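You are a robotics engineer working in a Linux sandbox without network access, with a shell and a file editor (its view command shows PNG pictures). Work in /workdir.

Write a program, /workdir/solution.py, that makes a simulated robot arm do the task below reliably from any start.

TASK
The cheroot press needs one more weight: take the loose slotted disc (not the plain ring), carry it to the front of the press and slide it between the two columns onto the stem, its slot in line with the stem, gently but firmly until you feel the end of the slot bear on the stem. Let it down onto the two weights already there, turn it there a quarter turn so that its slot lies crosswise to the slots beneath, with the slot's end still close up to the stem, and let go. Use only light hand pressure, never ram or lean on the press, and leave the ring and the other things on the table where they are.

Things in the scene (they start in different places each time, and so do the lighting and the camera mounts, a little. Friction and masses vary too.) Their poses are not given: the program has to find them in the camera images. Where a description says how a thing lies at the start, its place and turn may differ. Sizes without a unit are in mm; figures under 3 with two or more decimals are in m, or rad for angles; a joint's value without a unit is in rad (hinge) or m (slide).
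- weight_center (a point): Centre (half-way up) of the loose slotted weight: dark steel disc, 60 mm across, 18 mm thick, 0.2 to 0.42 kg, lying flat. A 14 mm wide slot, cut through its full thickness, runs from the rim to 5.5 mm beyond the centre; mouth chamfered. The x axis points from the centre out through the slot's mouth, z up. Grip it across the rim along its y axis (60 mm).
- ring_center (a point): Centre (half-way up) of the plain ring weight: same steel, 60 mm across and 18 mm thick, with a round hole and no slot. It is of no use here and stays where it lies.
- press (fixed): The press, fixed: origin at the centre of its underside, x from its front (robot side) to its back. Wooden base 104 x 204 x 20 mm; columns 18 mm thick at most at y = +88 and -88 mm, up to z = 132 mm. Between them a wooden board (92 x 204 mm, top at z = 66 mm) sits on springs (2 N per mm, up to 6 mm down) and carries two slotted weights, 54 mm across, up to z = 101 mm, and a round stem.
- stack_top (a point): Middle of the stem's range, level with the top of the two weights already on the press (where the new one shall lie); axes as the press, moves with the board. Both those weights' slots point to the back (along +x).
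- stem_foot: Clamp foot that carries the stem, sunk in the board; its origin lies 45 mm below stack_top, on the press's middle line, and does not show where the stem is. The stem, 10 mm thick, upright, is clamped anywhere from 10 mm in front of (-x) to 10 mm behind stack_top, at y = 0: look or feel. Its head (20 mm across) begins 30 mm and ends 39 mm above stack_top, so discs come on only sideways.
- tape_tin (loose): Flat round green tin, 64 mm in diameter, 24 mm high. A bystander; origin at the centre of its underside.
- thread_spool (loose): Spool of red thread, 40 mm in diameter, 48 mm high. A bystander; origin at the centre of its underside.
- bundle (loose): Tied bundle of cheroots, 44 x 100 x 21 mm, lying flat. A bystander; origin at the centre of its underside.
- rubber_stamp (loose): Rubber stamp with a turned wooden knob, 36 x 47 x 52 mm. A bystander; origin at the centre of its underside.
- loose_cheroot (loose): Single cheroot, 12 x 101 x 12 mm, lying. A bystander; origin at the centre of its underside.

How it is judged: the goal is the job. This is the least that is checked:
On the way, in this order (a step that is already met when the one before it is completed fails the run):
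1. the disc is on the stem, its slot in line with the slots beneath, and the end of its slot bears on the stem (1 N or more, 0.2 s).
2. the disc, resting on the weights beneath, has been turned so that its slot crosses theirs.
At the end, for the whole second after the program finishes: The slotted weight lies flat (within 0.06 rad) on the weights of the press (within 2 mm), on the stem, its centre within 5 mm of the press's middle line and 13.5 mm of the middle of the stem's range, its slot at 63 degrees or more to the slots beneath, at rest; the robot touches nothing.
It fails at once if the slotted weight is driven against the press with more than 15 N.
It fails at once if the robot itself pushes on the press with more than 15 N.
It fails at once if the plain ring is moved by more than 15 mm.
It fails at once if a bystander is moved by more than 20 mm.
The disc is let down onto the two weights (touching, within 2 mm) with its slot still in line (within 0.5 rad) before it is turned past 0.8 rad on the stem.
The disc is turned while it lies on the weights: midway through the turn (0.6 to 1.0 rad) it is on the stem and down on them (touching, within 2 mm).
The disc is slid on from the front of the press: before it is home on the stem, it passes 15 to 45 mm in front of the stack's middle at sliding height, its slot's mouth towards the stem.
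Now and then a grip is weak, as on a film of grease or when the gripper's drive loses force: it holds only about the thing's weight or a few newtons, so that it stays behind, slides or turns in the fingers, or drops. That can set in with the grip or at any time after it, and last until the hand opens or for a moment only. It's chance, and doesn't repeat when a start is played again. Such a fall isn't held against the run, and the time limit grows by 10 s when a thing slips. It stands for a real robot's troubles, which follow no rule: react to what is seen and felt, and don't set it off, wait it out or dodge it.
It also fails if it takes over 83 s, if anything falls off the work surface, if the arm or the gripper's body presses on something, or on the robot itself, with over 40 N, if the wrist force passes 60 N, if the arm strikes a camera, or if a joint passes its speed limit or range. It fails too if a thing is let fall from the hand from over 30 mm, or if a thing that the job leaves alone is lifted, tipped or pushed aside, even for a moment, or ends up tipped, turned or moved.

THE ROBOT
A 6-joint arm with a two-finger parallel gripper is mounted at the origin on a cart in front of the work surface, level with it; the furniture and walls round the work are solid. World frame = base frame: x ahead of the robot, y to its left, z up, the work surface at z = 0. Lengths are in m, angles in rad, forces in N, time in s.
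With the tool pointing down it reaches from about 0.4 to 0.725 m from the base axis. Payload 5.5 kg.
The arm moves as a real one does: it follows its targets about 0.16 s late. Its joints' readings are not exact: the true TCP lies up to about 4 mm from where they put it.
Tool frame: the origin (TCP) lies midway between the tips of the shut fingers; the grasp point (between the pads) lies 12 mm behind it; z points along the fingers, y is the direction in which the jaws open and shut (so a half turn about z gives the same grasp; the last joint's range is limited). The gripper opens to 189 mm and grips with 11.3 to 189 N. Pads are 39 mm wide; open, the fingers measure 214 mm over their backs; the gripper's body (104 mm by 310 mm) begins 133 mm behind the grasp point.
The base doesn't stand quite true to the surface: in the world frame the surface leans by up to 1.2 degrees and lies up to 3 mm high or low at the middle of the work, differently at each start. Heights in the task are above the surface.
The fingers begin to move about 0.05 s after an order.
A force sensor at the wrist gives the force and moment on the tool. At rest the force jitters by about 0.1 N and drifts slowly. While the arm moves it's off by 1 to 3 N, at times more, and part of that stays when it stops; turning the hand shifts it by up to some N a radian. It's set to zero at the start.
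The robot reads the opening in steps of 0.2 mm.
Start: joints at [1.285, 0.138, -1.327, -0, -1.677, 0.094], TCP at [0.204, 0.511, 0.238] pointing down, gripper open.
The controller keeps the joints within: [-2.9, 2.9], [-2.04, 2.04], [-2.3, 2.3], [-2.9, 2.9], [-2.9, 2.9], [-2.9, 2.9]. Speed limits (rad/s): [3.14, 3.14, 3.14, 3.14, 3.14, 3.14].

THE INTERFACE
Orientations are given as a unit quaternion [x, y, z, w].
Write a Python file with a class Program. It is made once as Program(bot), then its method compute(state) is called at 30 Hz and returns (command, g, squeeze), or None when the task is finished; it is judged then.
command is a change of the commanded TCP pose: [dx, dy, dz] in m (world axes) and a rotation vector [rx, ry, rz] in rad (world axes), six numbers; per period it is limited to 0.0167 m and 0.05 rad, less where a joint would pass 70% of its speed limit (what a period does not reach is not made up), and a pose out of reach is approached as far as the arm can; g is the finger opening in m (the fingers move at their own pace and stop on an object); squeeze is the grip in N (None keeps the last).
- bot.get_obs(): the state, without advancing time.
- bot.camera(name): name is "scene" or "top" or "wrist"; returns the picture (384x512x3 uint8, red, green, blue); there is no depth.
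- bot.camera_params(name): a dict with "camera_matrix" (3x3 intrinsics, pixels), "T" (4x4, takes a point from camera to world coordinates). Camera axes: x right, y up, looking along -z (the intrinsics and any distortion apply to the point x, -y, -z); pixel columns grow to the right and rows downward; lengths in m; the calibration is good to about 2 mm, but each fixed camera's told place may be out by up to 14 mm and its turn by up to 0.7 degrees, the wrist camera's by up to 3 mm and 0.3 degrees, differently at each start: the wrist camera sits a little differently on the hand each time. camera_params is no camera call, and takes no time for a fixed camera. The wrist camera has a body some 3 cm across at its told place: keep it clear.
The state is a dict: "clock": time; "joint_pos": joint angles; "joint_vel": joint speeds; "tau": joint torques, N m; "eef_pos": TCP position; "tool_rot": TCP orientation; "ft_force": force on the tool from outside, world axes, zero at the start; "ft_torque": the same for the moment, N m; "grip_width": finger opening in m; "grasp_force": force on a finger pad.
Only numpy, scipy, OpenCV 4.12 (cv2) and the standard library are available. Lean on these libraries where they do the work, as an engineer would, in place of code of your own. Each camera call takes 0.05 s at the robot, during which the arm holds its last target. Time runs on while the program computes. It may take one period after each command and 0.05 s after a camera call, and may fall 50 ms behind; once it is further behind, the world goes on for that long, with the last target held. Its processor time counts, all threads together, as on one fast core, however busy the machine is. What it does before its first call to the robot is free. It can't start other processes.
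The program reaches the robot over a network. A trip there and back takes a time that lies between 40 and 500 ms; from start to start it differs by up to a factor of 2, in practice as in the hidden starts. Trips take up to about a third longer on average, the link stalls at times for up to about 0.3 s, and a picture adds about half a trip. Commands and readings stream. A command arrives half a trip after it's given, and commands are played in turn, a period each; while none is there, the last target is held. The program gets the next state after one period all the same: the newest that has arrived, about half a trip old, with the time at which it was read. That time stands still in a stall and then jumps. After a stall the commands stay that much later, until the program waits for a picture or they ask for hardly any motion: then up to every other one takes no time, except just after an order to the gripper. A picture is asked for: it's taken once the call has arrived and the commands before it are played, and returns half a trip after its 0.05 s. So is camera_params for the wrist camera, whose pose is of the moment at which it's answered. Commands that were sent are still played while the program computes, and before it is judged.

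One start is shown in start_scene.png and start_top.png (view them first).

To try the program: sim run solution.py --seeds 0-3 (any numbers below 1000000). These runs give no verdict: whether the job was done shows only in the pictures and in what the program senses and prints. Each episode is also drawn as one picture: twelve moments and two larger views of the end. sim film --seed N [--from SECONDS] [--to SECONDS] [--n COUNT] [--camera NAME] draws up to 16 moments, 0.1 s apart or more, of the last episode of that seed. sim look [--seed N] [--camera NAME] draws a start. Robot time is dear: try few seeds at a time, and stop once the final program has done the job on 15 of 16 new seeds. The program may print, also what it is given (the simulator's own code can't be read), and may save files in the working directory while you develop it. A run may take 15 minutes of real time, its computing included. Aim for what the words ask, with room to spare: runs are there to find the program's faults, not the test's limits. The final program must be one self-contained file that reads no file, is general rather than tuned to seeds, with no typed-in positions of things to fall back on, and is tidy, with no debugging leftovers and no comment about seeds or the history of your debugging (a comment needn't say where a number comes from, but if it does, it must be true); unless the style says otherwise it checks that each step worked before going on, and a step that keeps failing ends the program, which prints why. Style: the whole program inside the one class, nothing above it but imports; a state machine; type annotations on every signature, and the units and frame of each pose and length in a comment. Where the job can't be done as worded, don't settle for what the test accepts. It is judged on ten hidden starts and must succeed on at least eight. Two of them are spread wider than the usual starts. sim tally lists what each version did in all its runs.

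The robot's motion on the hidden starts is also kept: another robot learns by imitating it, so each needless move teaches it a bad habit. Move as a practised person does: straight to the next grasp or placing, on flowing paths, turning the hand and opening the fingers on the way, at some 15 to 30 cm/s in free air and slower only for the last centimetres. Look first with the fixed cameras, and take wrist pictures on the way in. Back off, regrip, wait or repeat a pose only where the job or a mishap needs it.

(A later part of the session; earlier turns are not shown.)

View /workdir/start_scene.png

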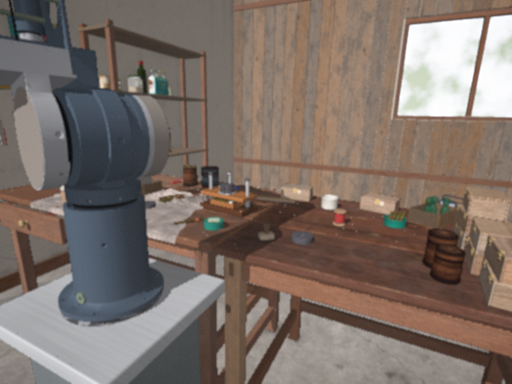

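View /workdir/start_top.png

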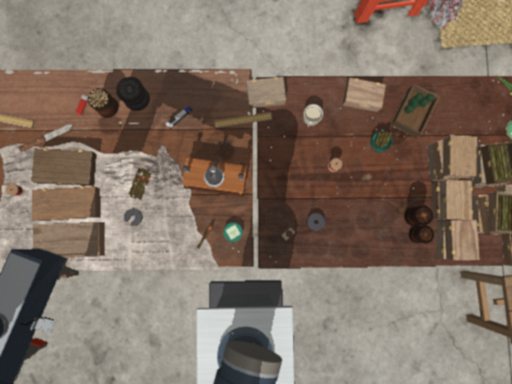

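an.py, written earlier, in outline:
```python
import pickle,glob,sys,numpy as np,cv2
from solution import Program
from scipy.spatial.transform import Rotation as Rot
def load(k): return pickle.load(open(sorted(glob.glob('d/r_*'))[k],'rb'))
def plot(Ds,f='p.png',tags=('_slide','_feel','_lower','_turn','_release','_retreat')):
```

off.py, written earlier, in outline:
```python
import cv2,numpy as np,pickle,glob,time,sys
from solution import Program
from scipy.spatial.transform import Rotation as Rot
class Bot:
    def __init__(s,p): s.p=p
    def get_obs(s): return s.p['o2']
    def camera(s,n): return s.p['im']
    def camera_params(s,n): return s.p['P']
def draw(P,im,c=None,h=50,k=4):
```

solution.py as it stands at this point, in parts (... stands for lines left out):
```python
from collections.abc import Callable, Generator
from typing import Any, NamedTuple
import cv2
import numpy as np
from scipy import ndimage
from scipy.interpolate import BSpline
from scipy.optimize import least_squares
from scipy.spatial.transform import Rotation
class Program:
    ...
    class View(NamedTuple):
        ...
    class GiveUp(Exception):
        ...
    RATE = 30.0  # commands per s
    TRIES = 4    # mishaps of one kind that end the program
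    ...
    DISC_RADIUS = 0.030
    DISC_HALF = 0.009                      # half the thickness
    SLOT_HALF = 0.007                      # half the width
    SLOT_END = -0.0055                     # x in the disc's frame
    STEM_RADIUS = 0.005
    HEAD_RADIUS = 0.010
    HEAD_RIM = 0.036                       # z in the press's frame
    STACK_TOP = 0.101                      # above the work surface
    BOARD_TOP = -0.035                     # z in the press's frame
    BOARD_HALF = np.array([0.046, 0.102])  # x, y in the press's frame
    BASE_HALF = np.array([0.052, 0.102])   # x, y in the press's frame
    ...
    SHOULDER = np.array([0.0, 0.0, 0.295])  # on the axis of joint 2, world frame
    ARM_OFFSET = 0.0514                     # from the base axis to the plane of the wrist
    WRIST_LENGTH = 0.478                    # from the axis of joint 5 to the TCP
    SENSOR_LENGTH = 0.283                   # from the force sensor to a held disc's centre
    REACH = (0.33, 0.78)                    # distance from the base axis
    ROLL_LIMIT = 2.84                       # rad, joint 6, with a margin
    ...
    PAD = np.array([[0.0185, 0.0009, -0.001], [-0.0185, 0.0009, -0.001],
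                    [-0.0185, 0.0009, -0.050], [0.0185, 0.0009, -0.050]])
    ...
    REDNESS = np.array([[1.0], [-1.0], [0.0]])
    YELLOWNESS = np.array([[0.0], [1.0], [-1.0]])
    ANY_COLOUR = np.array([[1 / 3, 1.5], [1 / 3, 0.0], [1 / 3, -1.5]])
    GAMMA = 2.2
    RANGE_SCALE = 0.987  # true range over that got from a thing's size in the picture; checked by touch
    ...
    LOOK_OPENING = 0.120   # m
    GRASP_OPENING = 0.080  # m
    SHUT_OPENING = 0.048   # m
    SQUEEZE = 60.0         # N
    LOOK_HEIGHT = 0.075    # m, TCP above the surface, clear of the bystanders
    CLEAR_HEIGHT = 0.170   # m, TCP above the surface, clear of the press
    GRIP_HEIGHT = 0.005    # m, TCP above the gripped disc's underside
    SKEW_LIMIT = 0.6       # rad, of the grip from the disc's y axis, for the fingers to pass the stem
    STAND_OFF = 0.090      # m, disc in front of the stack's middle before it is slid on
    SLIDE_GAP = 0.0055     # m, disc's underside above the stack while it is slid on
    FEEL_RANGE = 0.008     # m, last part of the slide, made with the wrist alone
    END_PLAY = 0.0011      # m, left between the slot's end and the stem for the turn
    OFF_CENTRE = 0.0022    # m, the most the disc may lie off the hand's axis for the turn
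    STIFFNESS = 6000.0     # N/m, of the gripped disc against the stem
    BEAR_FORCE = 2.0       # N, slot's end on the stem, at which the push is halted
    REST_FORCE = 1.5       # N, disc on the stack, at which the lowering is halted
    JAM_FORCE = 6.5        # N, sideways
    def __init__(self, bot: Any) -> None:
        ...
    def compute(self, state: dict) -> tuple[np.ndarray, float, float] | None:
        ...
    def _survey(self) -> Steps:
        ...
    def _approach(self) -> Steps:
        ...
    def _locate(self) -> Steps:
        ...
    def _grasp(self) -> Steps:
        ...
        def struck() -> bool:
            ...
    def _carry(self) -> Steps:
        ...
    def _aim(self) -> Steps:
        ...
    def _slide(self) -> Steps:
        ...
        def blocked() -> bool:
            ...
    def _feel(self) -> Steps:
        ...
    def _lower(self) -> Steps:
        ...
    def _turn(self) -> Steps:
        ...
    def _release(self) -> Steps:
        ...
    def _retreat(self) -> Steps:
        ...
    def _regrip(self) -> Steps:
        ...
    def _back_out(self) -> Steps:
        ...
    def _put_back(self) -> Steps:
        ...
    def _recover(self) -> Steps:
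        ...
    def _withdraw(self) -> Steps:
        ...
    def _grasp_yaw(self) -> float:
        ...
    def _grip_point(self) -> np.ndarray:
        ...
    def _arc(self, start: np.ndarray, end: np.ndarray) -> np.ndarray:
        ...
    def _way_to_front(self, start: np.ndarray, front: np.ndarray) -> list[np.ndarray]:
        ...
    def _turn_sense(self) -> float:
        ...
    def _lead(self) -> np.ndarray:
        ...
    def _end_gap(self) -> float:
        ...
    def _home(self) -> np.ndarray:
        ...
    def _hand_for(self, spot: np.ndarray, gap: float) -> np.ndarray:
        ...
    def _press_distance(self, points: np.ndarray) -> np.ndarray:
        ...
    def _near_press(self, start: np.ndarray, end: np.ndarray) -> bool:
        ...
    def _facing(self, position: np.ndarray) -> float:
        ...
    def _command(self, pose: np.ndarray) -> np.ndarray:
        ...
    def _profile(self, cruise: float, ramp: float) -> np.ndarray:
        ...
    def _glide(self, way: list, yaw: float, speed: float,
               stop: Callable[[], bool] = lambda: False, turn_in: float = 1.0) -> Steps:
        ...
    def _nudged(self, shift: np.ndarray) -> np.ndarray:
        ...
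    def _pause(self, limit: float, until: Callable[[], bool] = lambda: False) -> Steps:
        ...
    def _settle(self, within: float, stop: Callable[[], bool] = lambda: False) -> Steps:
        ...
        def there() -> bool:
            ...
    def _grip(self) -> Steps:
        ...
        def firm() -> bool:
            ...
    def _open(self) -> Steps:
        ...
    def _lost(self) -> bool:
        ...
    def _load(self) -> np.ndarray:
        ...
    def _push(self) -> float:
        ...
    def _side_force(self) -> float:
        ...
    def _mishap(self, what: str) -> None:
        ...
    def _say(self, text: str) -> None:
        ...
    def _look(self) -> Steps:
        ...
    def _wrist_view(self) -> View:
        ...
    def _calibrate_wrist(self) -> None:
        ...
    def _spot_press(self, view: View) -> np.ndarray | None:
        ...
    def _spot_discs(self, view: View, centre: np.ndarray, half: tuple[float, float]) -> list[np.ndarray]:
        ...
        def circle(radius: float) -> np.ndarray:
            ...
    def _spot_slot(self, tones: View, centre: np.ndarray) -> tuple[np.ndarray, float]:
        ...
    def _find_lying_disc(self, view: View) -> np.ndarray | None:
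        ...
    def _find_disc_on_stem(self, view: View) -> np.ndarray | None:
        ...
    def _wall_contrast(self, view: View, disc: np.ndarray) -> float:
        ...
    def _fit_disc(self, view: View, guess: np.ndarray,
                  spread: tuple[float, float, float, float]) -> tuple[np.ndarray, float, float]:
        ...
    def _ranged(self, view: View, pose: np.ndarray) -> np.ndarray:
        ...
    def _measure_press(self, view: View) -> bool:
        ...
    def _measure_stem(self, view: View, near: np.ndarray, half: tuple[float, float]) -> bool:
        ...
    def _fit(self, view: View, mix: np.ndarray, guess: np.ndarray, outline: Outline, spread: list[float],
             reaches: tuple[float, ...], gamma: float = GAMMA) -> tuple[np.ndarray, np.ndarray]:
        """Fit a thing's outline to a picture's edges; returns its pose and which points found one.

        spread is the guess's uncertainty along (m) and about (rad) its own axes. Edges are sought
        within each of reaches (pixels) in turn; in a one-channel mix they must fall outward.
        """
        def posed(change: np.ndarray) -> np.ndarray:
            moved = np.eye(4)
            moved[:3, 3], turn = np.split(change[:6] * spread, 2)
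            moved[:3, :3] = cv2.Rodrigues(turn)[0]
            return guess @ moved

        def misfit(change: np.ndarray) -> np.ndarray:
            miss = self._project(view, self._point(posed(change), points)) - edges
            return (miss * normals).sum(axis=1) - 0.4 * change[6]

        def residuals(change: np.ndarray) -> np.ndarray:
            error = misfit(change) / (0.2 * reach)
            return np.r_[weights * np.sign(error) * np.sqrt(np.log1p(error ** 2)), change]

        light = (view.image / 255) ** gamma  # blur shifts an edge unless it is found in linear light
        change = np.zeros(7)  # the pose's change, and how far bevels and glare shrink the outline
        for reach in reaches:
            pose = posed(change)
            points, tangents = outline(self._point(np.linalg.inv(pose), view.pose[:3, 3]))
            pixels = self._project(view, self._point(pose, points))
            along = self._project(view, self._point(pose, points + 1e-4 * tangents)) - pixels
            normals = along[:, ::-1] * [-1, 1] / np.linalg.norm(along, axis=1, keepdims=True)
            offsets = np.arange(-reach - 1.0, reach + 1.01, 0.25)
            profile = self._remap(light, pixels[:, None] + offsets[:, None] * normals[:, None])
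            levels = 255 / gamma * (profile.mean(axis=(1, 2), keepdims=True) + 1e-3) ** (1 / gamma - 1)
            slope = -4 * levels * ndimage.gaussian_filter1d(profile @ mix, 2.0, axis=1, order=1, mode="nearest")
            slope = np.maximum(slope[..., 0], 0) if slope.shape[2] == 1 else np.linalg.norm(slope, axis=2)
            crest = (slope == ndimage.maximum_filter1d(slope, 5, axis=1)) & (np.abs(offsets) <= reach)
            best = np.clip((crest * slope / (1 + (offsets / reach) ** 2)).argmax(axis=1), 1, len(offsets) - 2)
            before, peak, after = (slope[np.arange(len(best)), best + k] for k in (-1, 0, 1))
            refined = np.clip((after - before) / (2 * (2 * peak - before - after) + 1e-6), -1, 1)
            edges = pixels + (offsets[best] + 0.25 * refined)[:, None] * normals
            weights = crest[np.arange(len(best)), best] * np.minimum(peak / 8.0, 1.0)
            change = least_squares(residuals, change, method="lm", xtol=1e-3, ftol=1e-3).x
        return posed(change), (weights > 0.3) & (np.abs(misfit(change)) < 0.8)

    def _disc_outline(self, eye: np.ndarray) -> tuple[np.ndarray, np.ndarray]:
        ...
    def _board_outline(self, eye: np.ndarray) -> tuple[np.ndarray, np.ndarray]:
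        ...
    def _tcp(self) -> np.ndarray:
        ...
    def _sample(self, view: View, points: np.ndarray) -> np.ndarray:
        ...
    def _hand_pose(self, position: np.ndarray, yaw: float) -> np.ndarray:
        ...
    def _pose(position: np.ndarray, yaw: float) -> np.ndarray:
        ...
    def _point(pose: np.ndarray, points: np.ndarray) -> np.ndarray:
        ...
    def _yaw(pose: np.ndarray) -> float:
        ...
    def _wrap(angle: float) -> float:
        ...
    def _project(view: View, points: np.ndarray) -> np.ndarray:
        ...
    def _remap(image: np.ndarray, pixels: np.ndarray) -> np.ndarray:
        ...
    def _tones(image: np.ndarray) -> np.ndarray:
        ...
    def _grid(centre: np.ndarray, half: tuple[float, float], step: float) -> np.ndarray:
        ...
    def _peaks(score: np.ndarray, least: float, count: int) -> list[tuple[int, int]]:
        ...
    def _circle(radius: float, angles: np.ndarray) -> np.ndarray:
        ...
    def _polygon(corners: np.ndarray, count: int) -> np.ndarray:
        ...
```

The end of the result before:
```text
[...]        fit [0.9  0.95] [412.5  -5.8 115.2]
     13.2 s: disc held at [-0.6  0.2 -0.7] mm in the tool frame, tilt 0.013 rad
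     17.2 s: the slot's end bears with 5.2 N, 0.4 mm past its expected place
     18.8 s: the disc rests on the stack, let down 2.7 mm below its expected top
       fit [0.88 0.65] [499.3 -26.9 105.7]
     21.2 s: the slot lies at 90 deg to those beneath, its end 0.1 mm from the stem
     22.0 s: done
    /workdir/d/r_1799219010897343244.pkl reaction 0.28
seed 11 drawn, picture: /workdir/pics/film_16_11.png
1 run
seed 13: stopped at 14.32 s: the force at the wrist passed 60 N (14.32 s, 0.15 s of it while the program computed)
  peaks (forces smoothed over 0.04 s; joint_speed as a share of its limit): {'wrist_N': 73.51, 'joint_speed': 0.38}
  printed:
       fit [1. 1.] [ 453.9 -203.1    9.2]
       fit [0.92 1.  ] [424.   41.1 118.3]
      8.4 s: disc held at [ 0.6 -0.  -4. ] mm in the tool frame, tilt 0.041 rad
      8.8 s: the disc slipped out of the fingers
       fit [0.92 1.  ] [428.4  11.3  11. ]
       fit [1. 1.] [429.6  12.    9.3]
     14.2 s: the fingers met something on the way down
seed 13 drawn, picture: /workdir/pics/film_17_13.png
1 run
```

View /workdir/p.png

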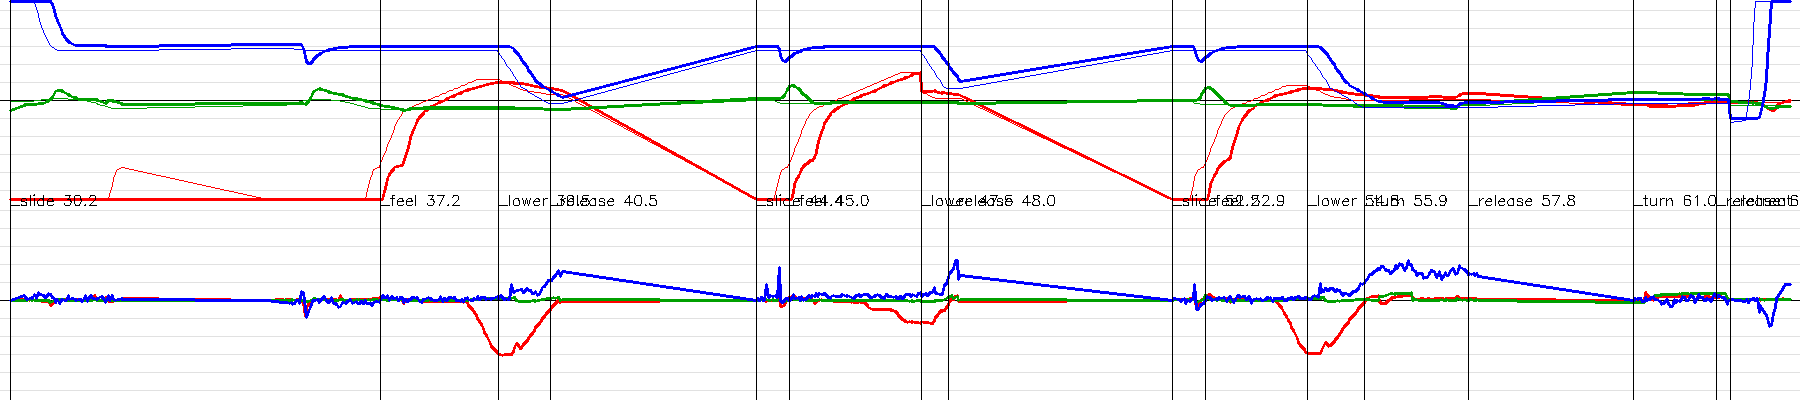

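```bash
cd /workdir; sim film --seed 13 --from 8 --to 14.3 --n 8 --camera wrist; cat > a5.py <<'E'
from an import *
from off import sheet
np.set_printoptions(precision=1,suppress=True,linewidth=250)
class B:
    def get_obs(s): return load(-1)['log'][0][0]
P=Program(B());ims=[]
for k in range(-int(sys.argv[1]),0):
    D=load(k);p=D['pics'][1]
    ims.append(cv2.resize(p['im'][160:260,200:300,::-1],(400,400),interpolation=cv2.INTER_CUBIC))
sheet(ims,4)
E
python3 a5.py 8
```

View /workdir/m.png

```text
picture: /workdir/pics/part_0_13.png
```

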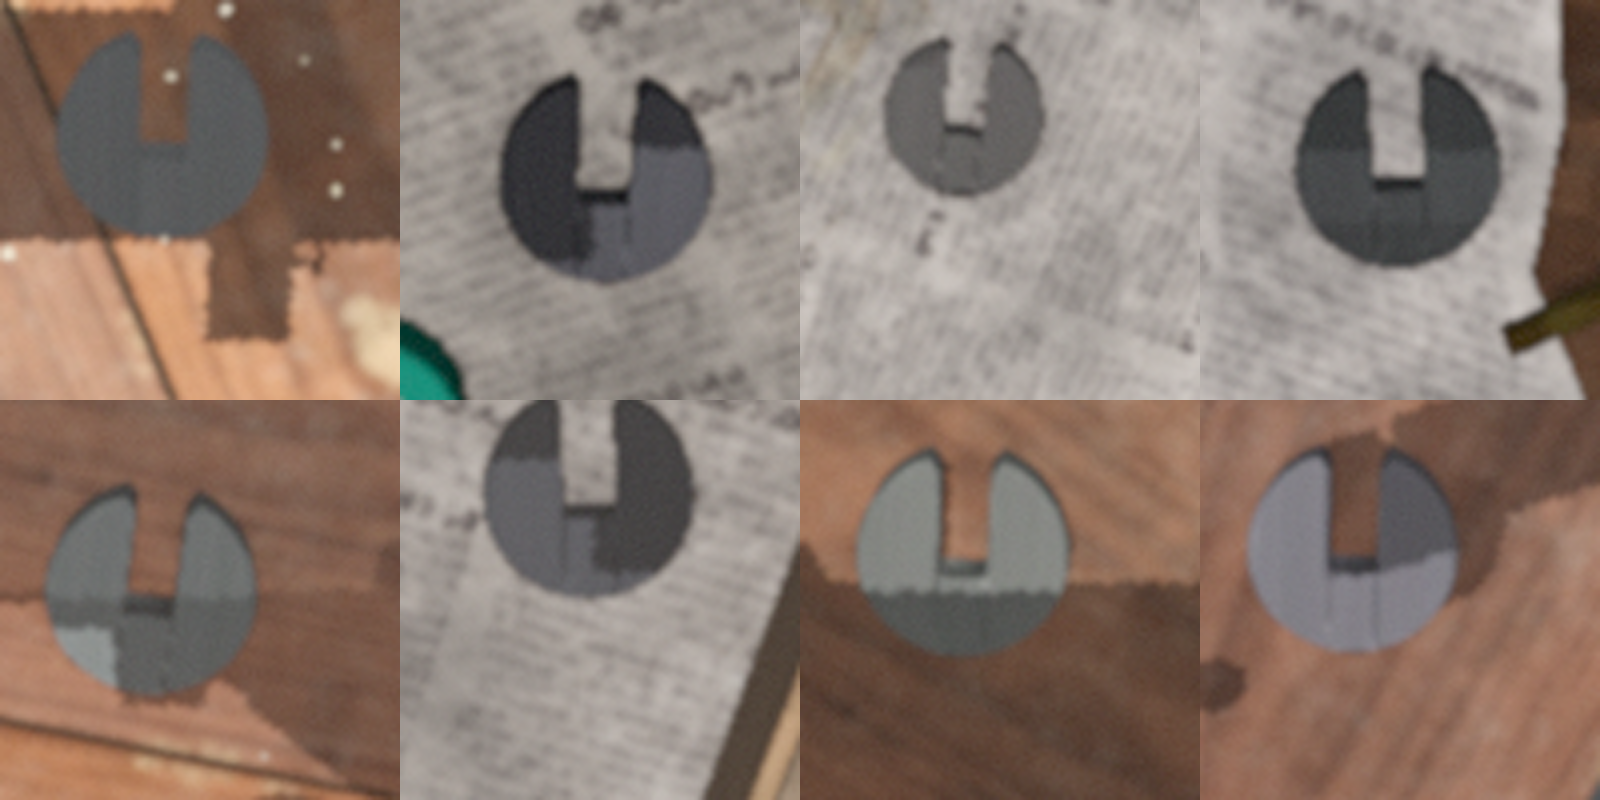

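View /workdir/pics/part_0_13.png

```bash
cd /workdir; sed -i 's/light < 5.0/light < 5.3/' solution.py; sed 's/        return posed(change), (w/        self.dbg4=(pixels,edges,weights);self.dbg5=.4*change[6]\n&/' solution.py > soldbg.py; cat > a5.py <<'E'
from an import *
from off import sheet,draw
from soldbg import Program
np.set_printoptions(precision=1,suppress=True,linewidth=250)
class B:
    def get_obs(s): return load(-1)['log'][0][0]
P=Program(B());ims=[]
for k in range(-len(glob.glob('d/r_*')),0):
    D=load(k);V=lambda p:P.View(p['im'].astype(np.float32),p['K'],p['T'])
    i=[j for j,p in enumerate(D['pics']) if p['tag']=='_aim'][0];p=D['pics'][i-1];a=D['pics'][i]
    P.press,P.disc=p['press'],p['disc'];d=P._find_lying_disc(V(p));s1=P.dbg5
    if k==-2:ims.append(draw(P,p['im'],h=36))
    t=[l[0] for l in D['log'] if l[2]=='_carry' and p['obs']['clock']<l[0]['clock']][0];P.obs=t;h0=np.linalg.inv(P._tcp())@d
    P.obs=a['obs'];h=np.linalg.inv(P._tcp())@P._fit_disc(V(a),P._tcp()@a['held'],(.004,.004,.06,.1))[0]
    if k==-2:ims.append(draw(P,a['im'],h=42))
    lo=[l for l in D['log'] if l[2]=='_lower' and l[4][2]-.25*np.hypot(*l[4][:2])>1.5][:1];P.press=a['press'];P._measure_press(V(a))
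    print(k,'hover',h0[:3,3]*1e3,'hand',h[:3,3]*1e3,'dz %.1f'%((h-h0)[2,3]*1e3),'shrink %.2f'%s1,'mount',(np.linalg.inv(P._tcp())@a['T'])[:3,3]*1e3,'stack %.1f'%((lo[0][0]['eef_pos'][2]-h[2,3]-.009-P.stem[2])*1e3) if lo else '')
cv2.imwrite('m.png',cv2.resize(np.hstack(ims),None,fx=2,fy=2))
E
python3 a5.py
```

View /workdir/m.png

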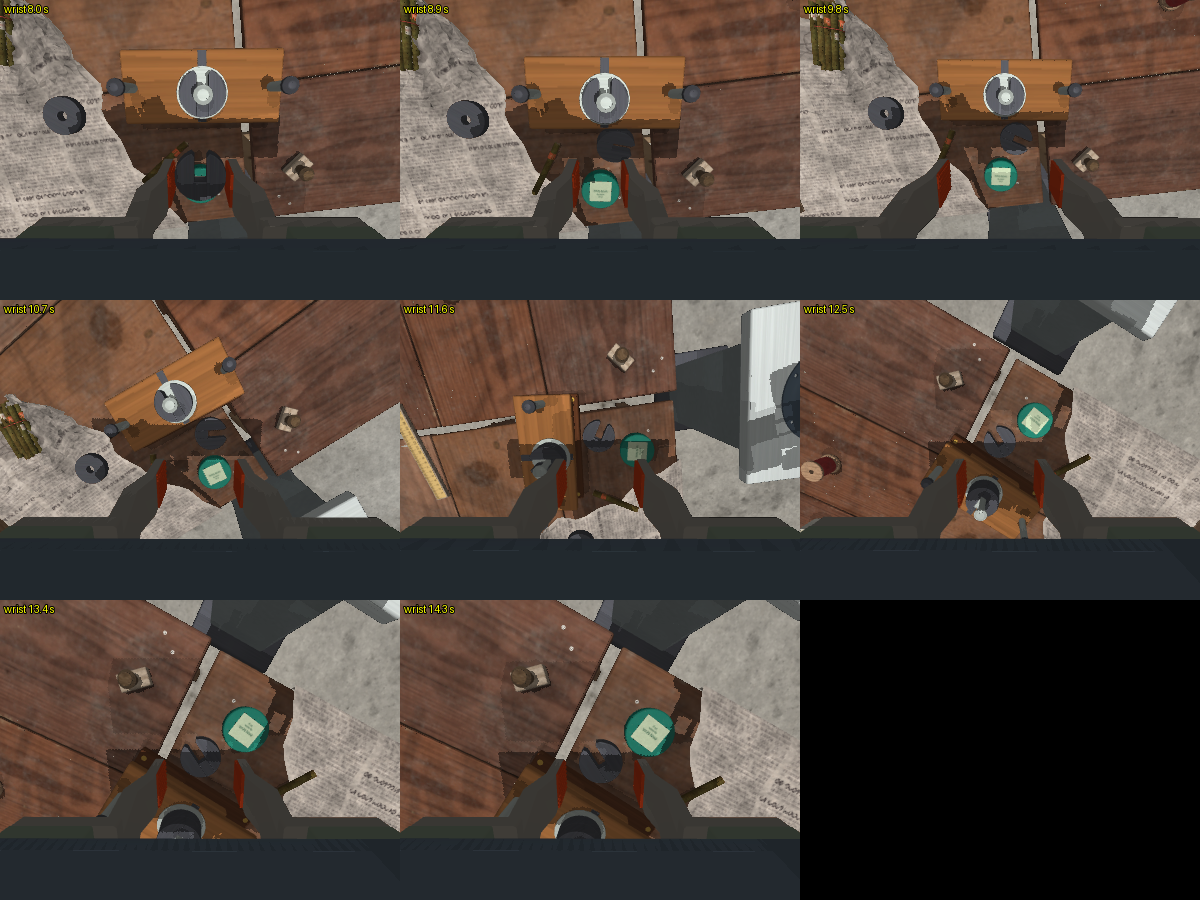

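```text
-13 hover [ 0.5 -0.  -3.6] hand [ 0.9  0.1 -4.6] dz -1.1 shrink 0.45 mount [  96.6    2.  -242.8] stack 0.5
-12 hover [ 0.  -0.2 -3.8] hand [ 1.3 -0.1 -5.1] dz -1.3 shrink 0.41 mount [  97.3   -0.1 -243.3] stack -2.2
-11 hover [ 0.1  0.1 -3.6] hand [ 0.9  0.1 -4.3] dz -0.8 shrink 0.07 mount [  97.    -0.  -242.6] stack 0.7
-10 hover [ 1.1 -0.2 -4.1] hand [ 1.2  0.  -2.4] dz 1.7 shrink 0.05 mount [  93.6    0.1 -243.9] stack 0.2
-9 hover [ 1.6  0.1 -3.9] hand [ 1.6  0.1 -3.7] dz 0.2 shrink -0.02 mount [  95.2    0.5 -245.2] stack -0.1
-8 hover [ 0.9 -0.1 -4. ] hand [ 1.5  0.  -3.8] dz 0.2 shrink -0.01 mount [  95.4    0.5 -242.1] 
-7 hover [ 1.3 -0.4 -3.9] hand [ 1.4 -0.1 -3. ] dz 0.9 shrink 0.47 mount [  95.6   -0.1 -240.8] stack 0.7
-6 hover [ 0.1  0.3 -2.9] hand [ 0.9  0.  -3.7] dz -0.8 shrink 0.19 mount [  97.1    1.4 -242.7] stack -0.8
-5 hover [-0.3 -0.  -2.9] hand [-0.1 -0.  -1.7] dz 1.2 shrink 0.33 mount [  96.3    0.2 -243.9] stack -1.4
-4 hover [ 0.2  0.1 -2.8] hand [ 0.5  0.1 -3.4] dz -0.6 shrink -0.03 mount [  95.2    0.5 -245.2] stack 0.4
-3 hover [ 0.4 -0.  -2.9] hand [-0.7  0.1  0.1] dz 3.0 shrink 0.35 mount [  95.3   -0.3 -242.6] stack -0.5
-2 hover [ 0.2  0.  -3.4] hand [ 2.2  0.  -8.8] dz -5.4 shrink -0.35 mount [  97.1    2.3 -244.6] stack 0.8
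-1 hover [-0.1 -0.  -3.4] hand [-0.6  0.2 -0.7] dz 2.8 shrink 0.25 mount [  97.5    0.3 -244. ] stack -1.2
```

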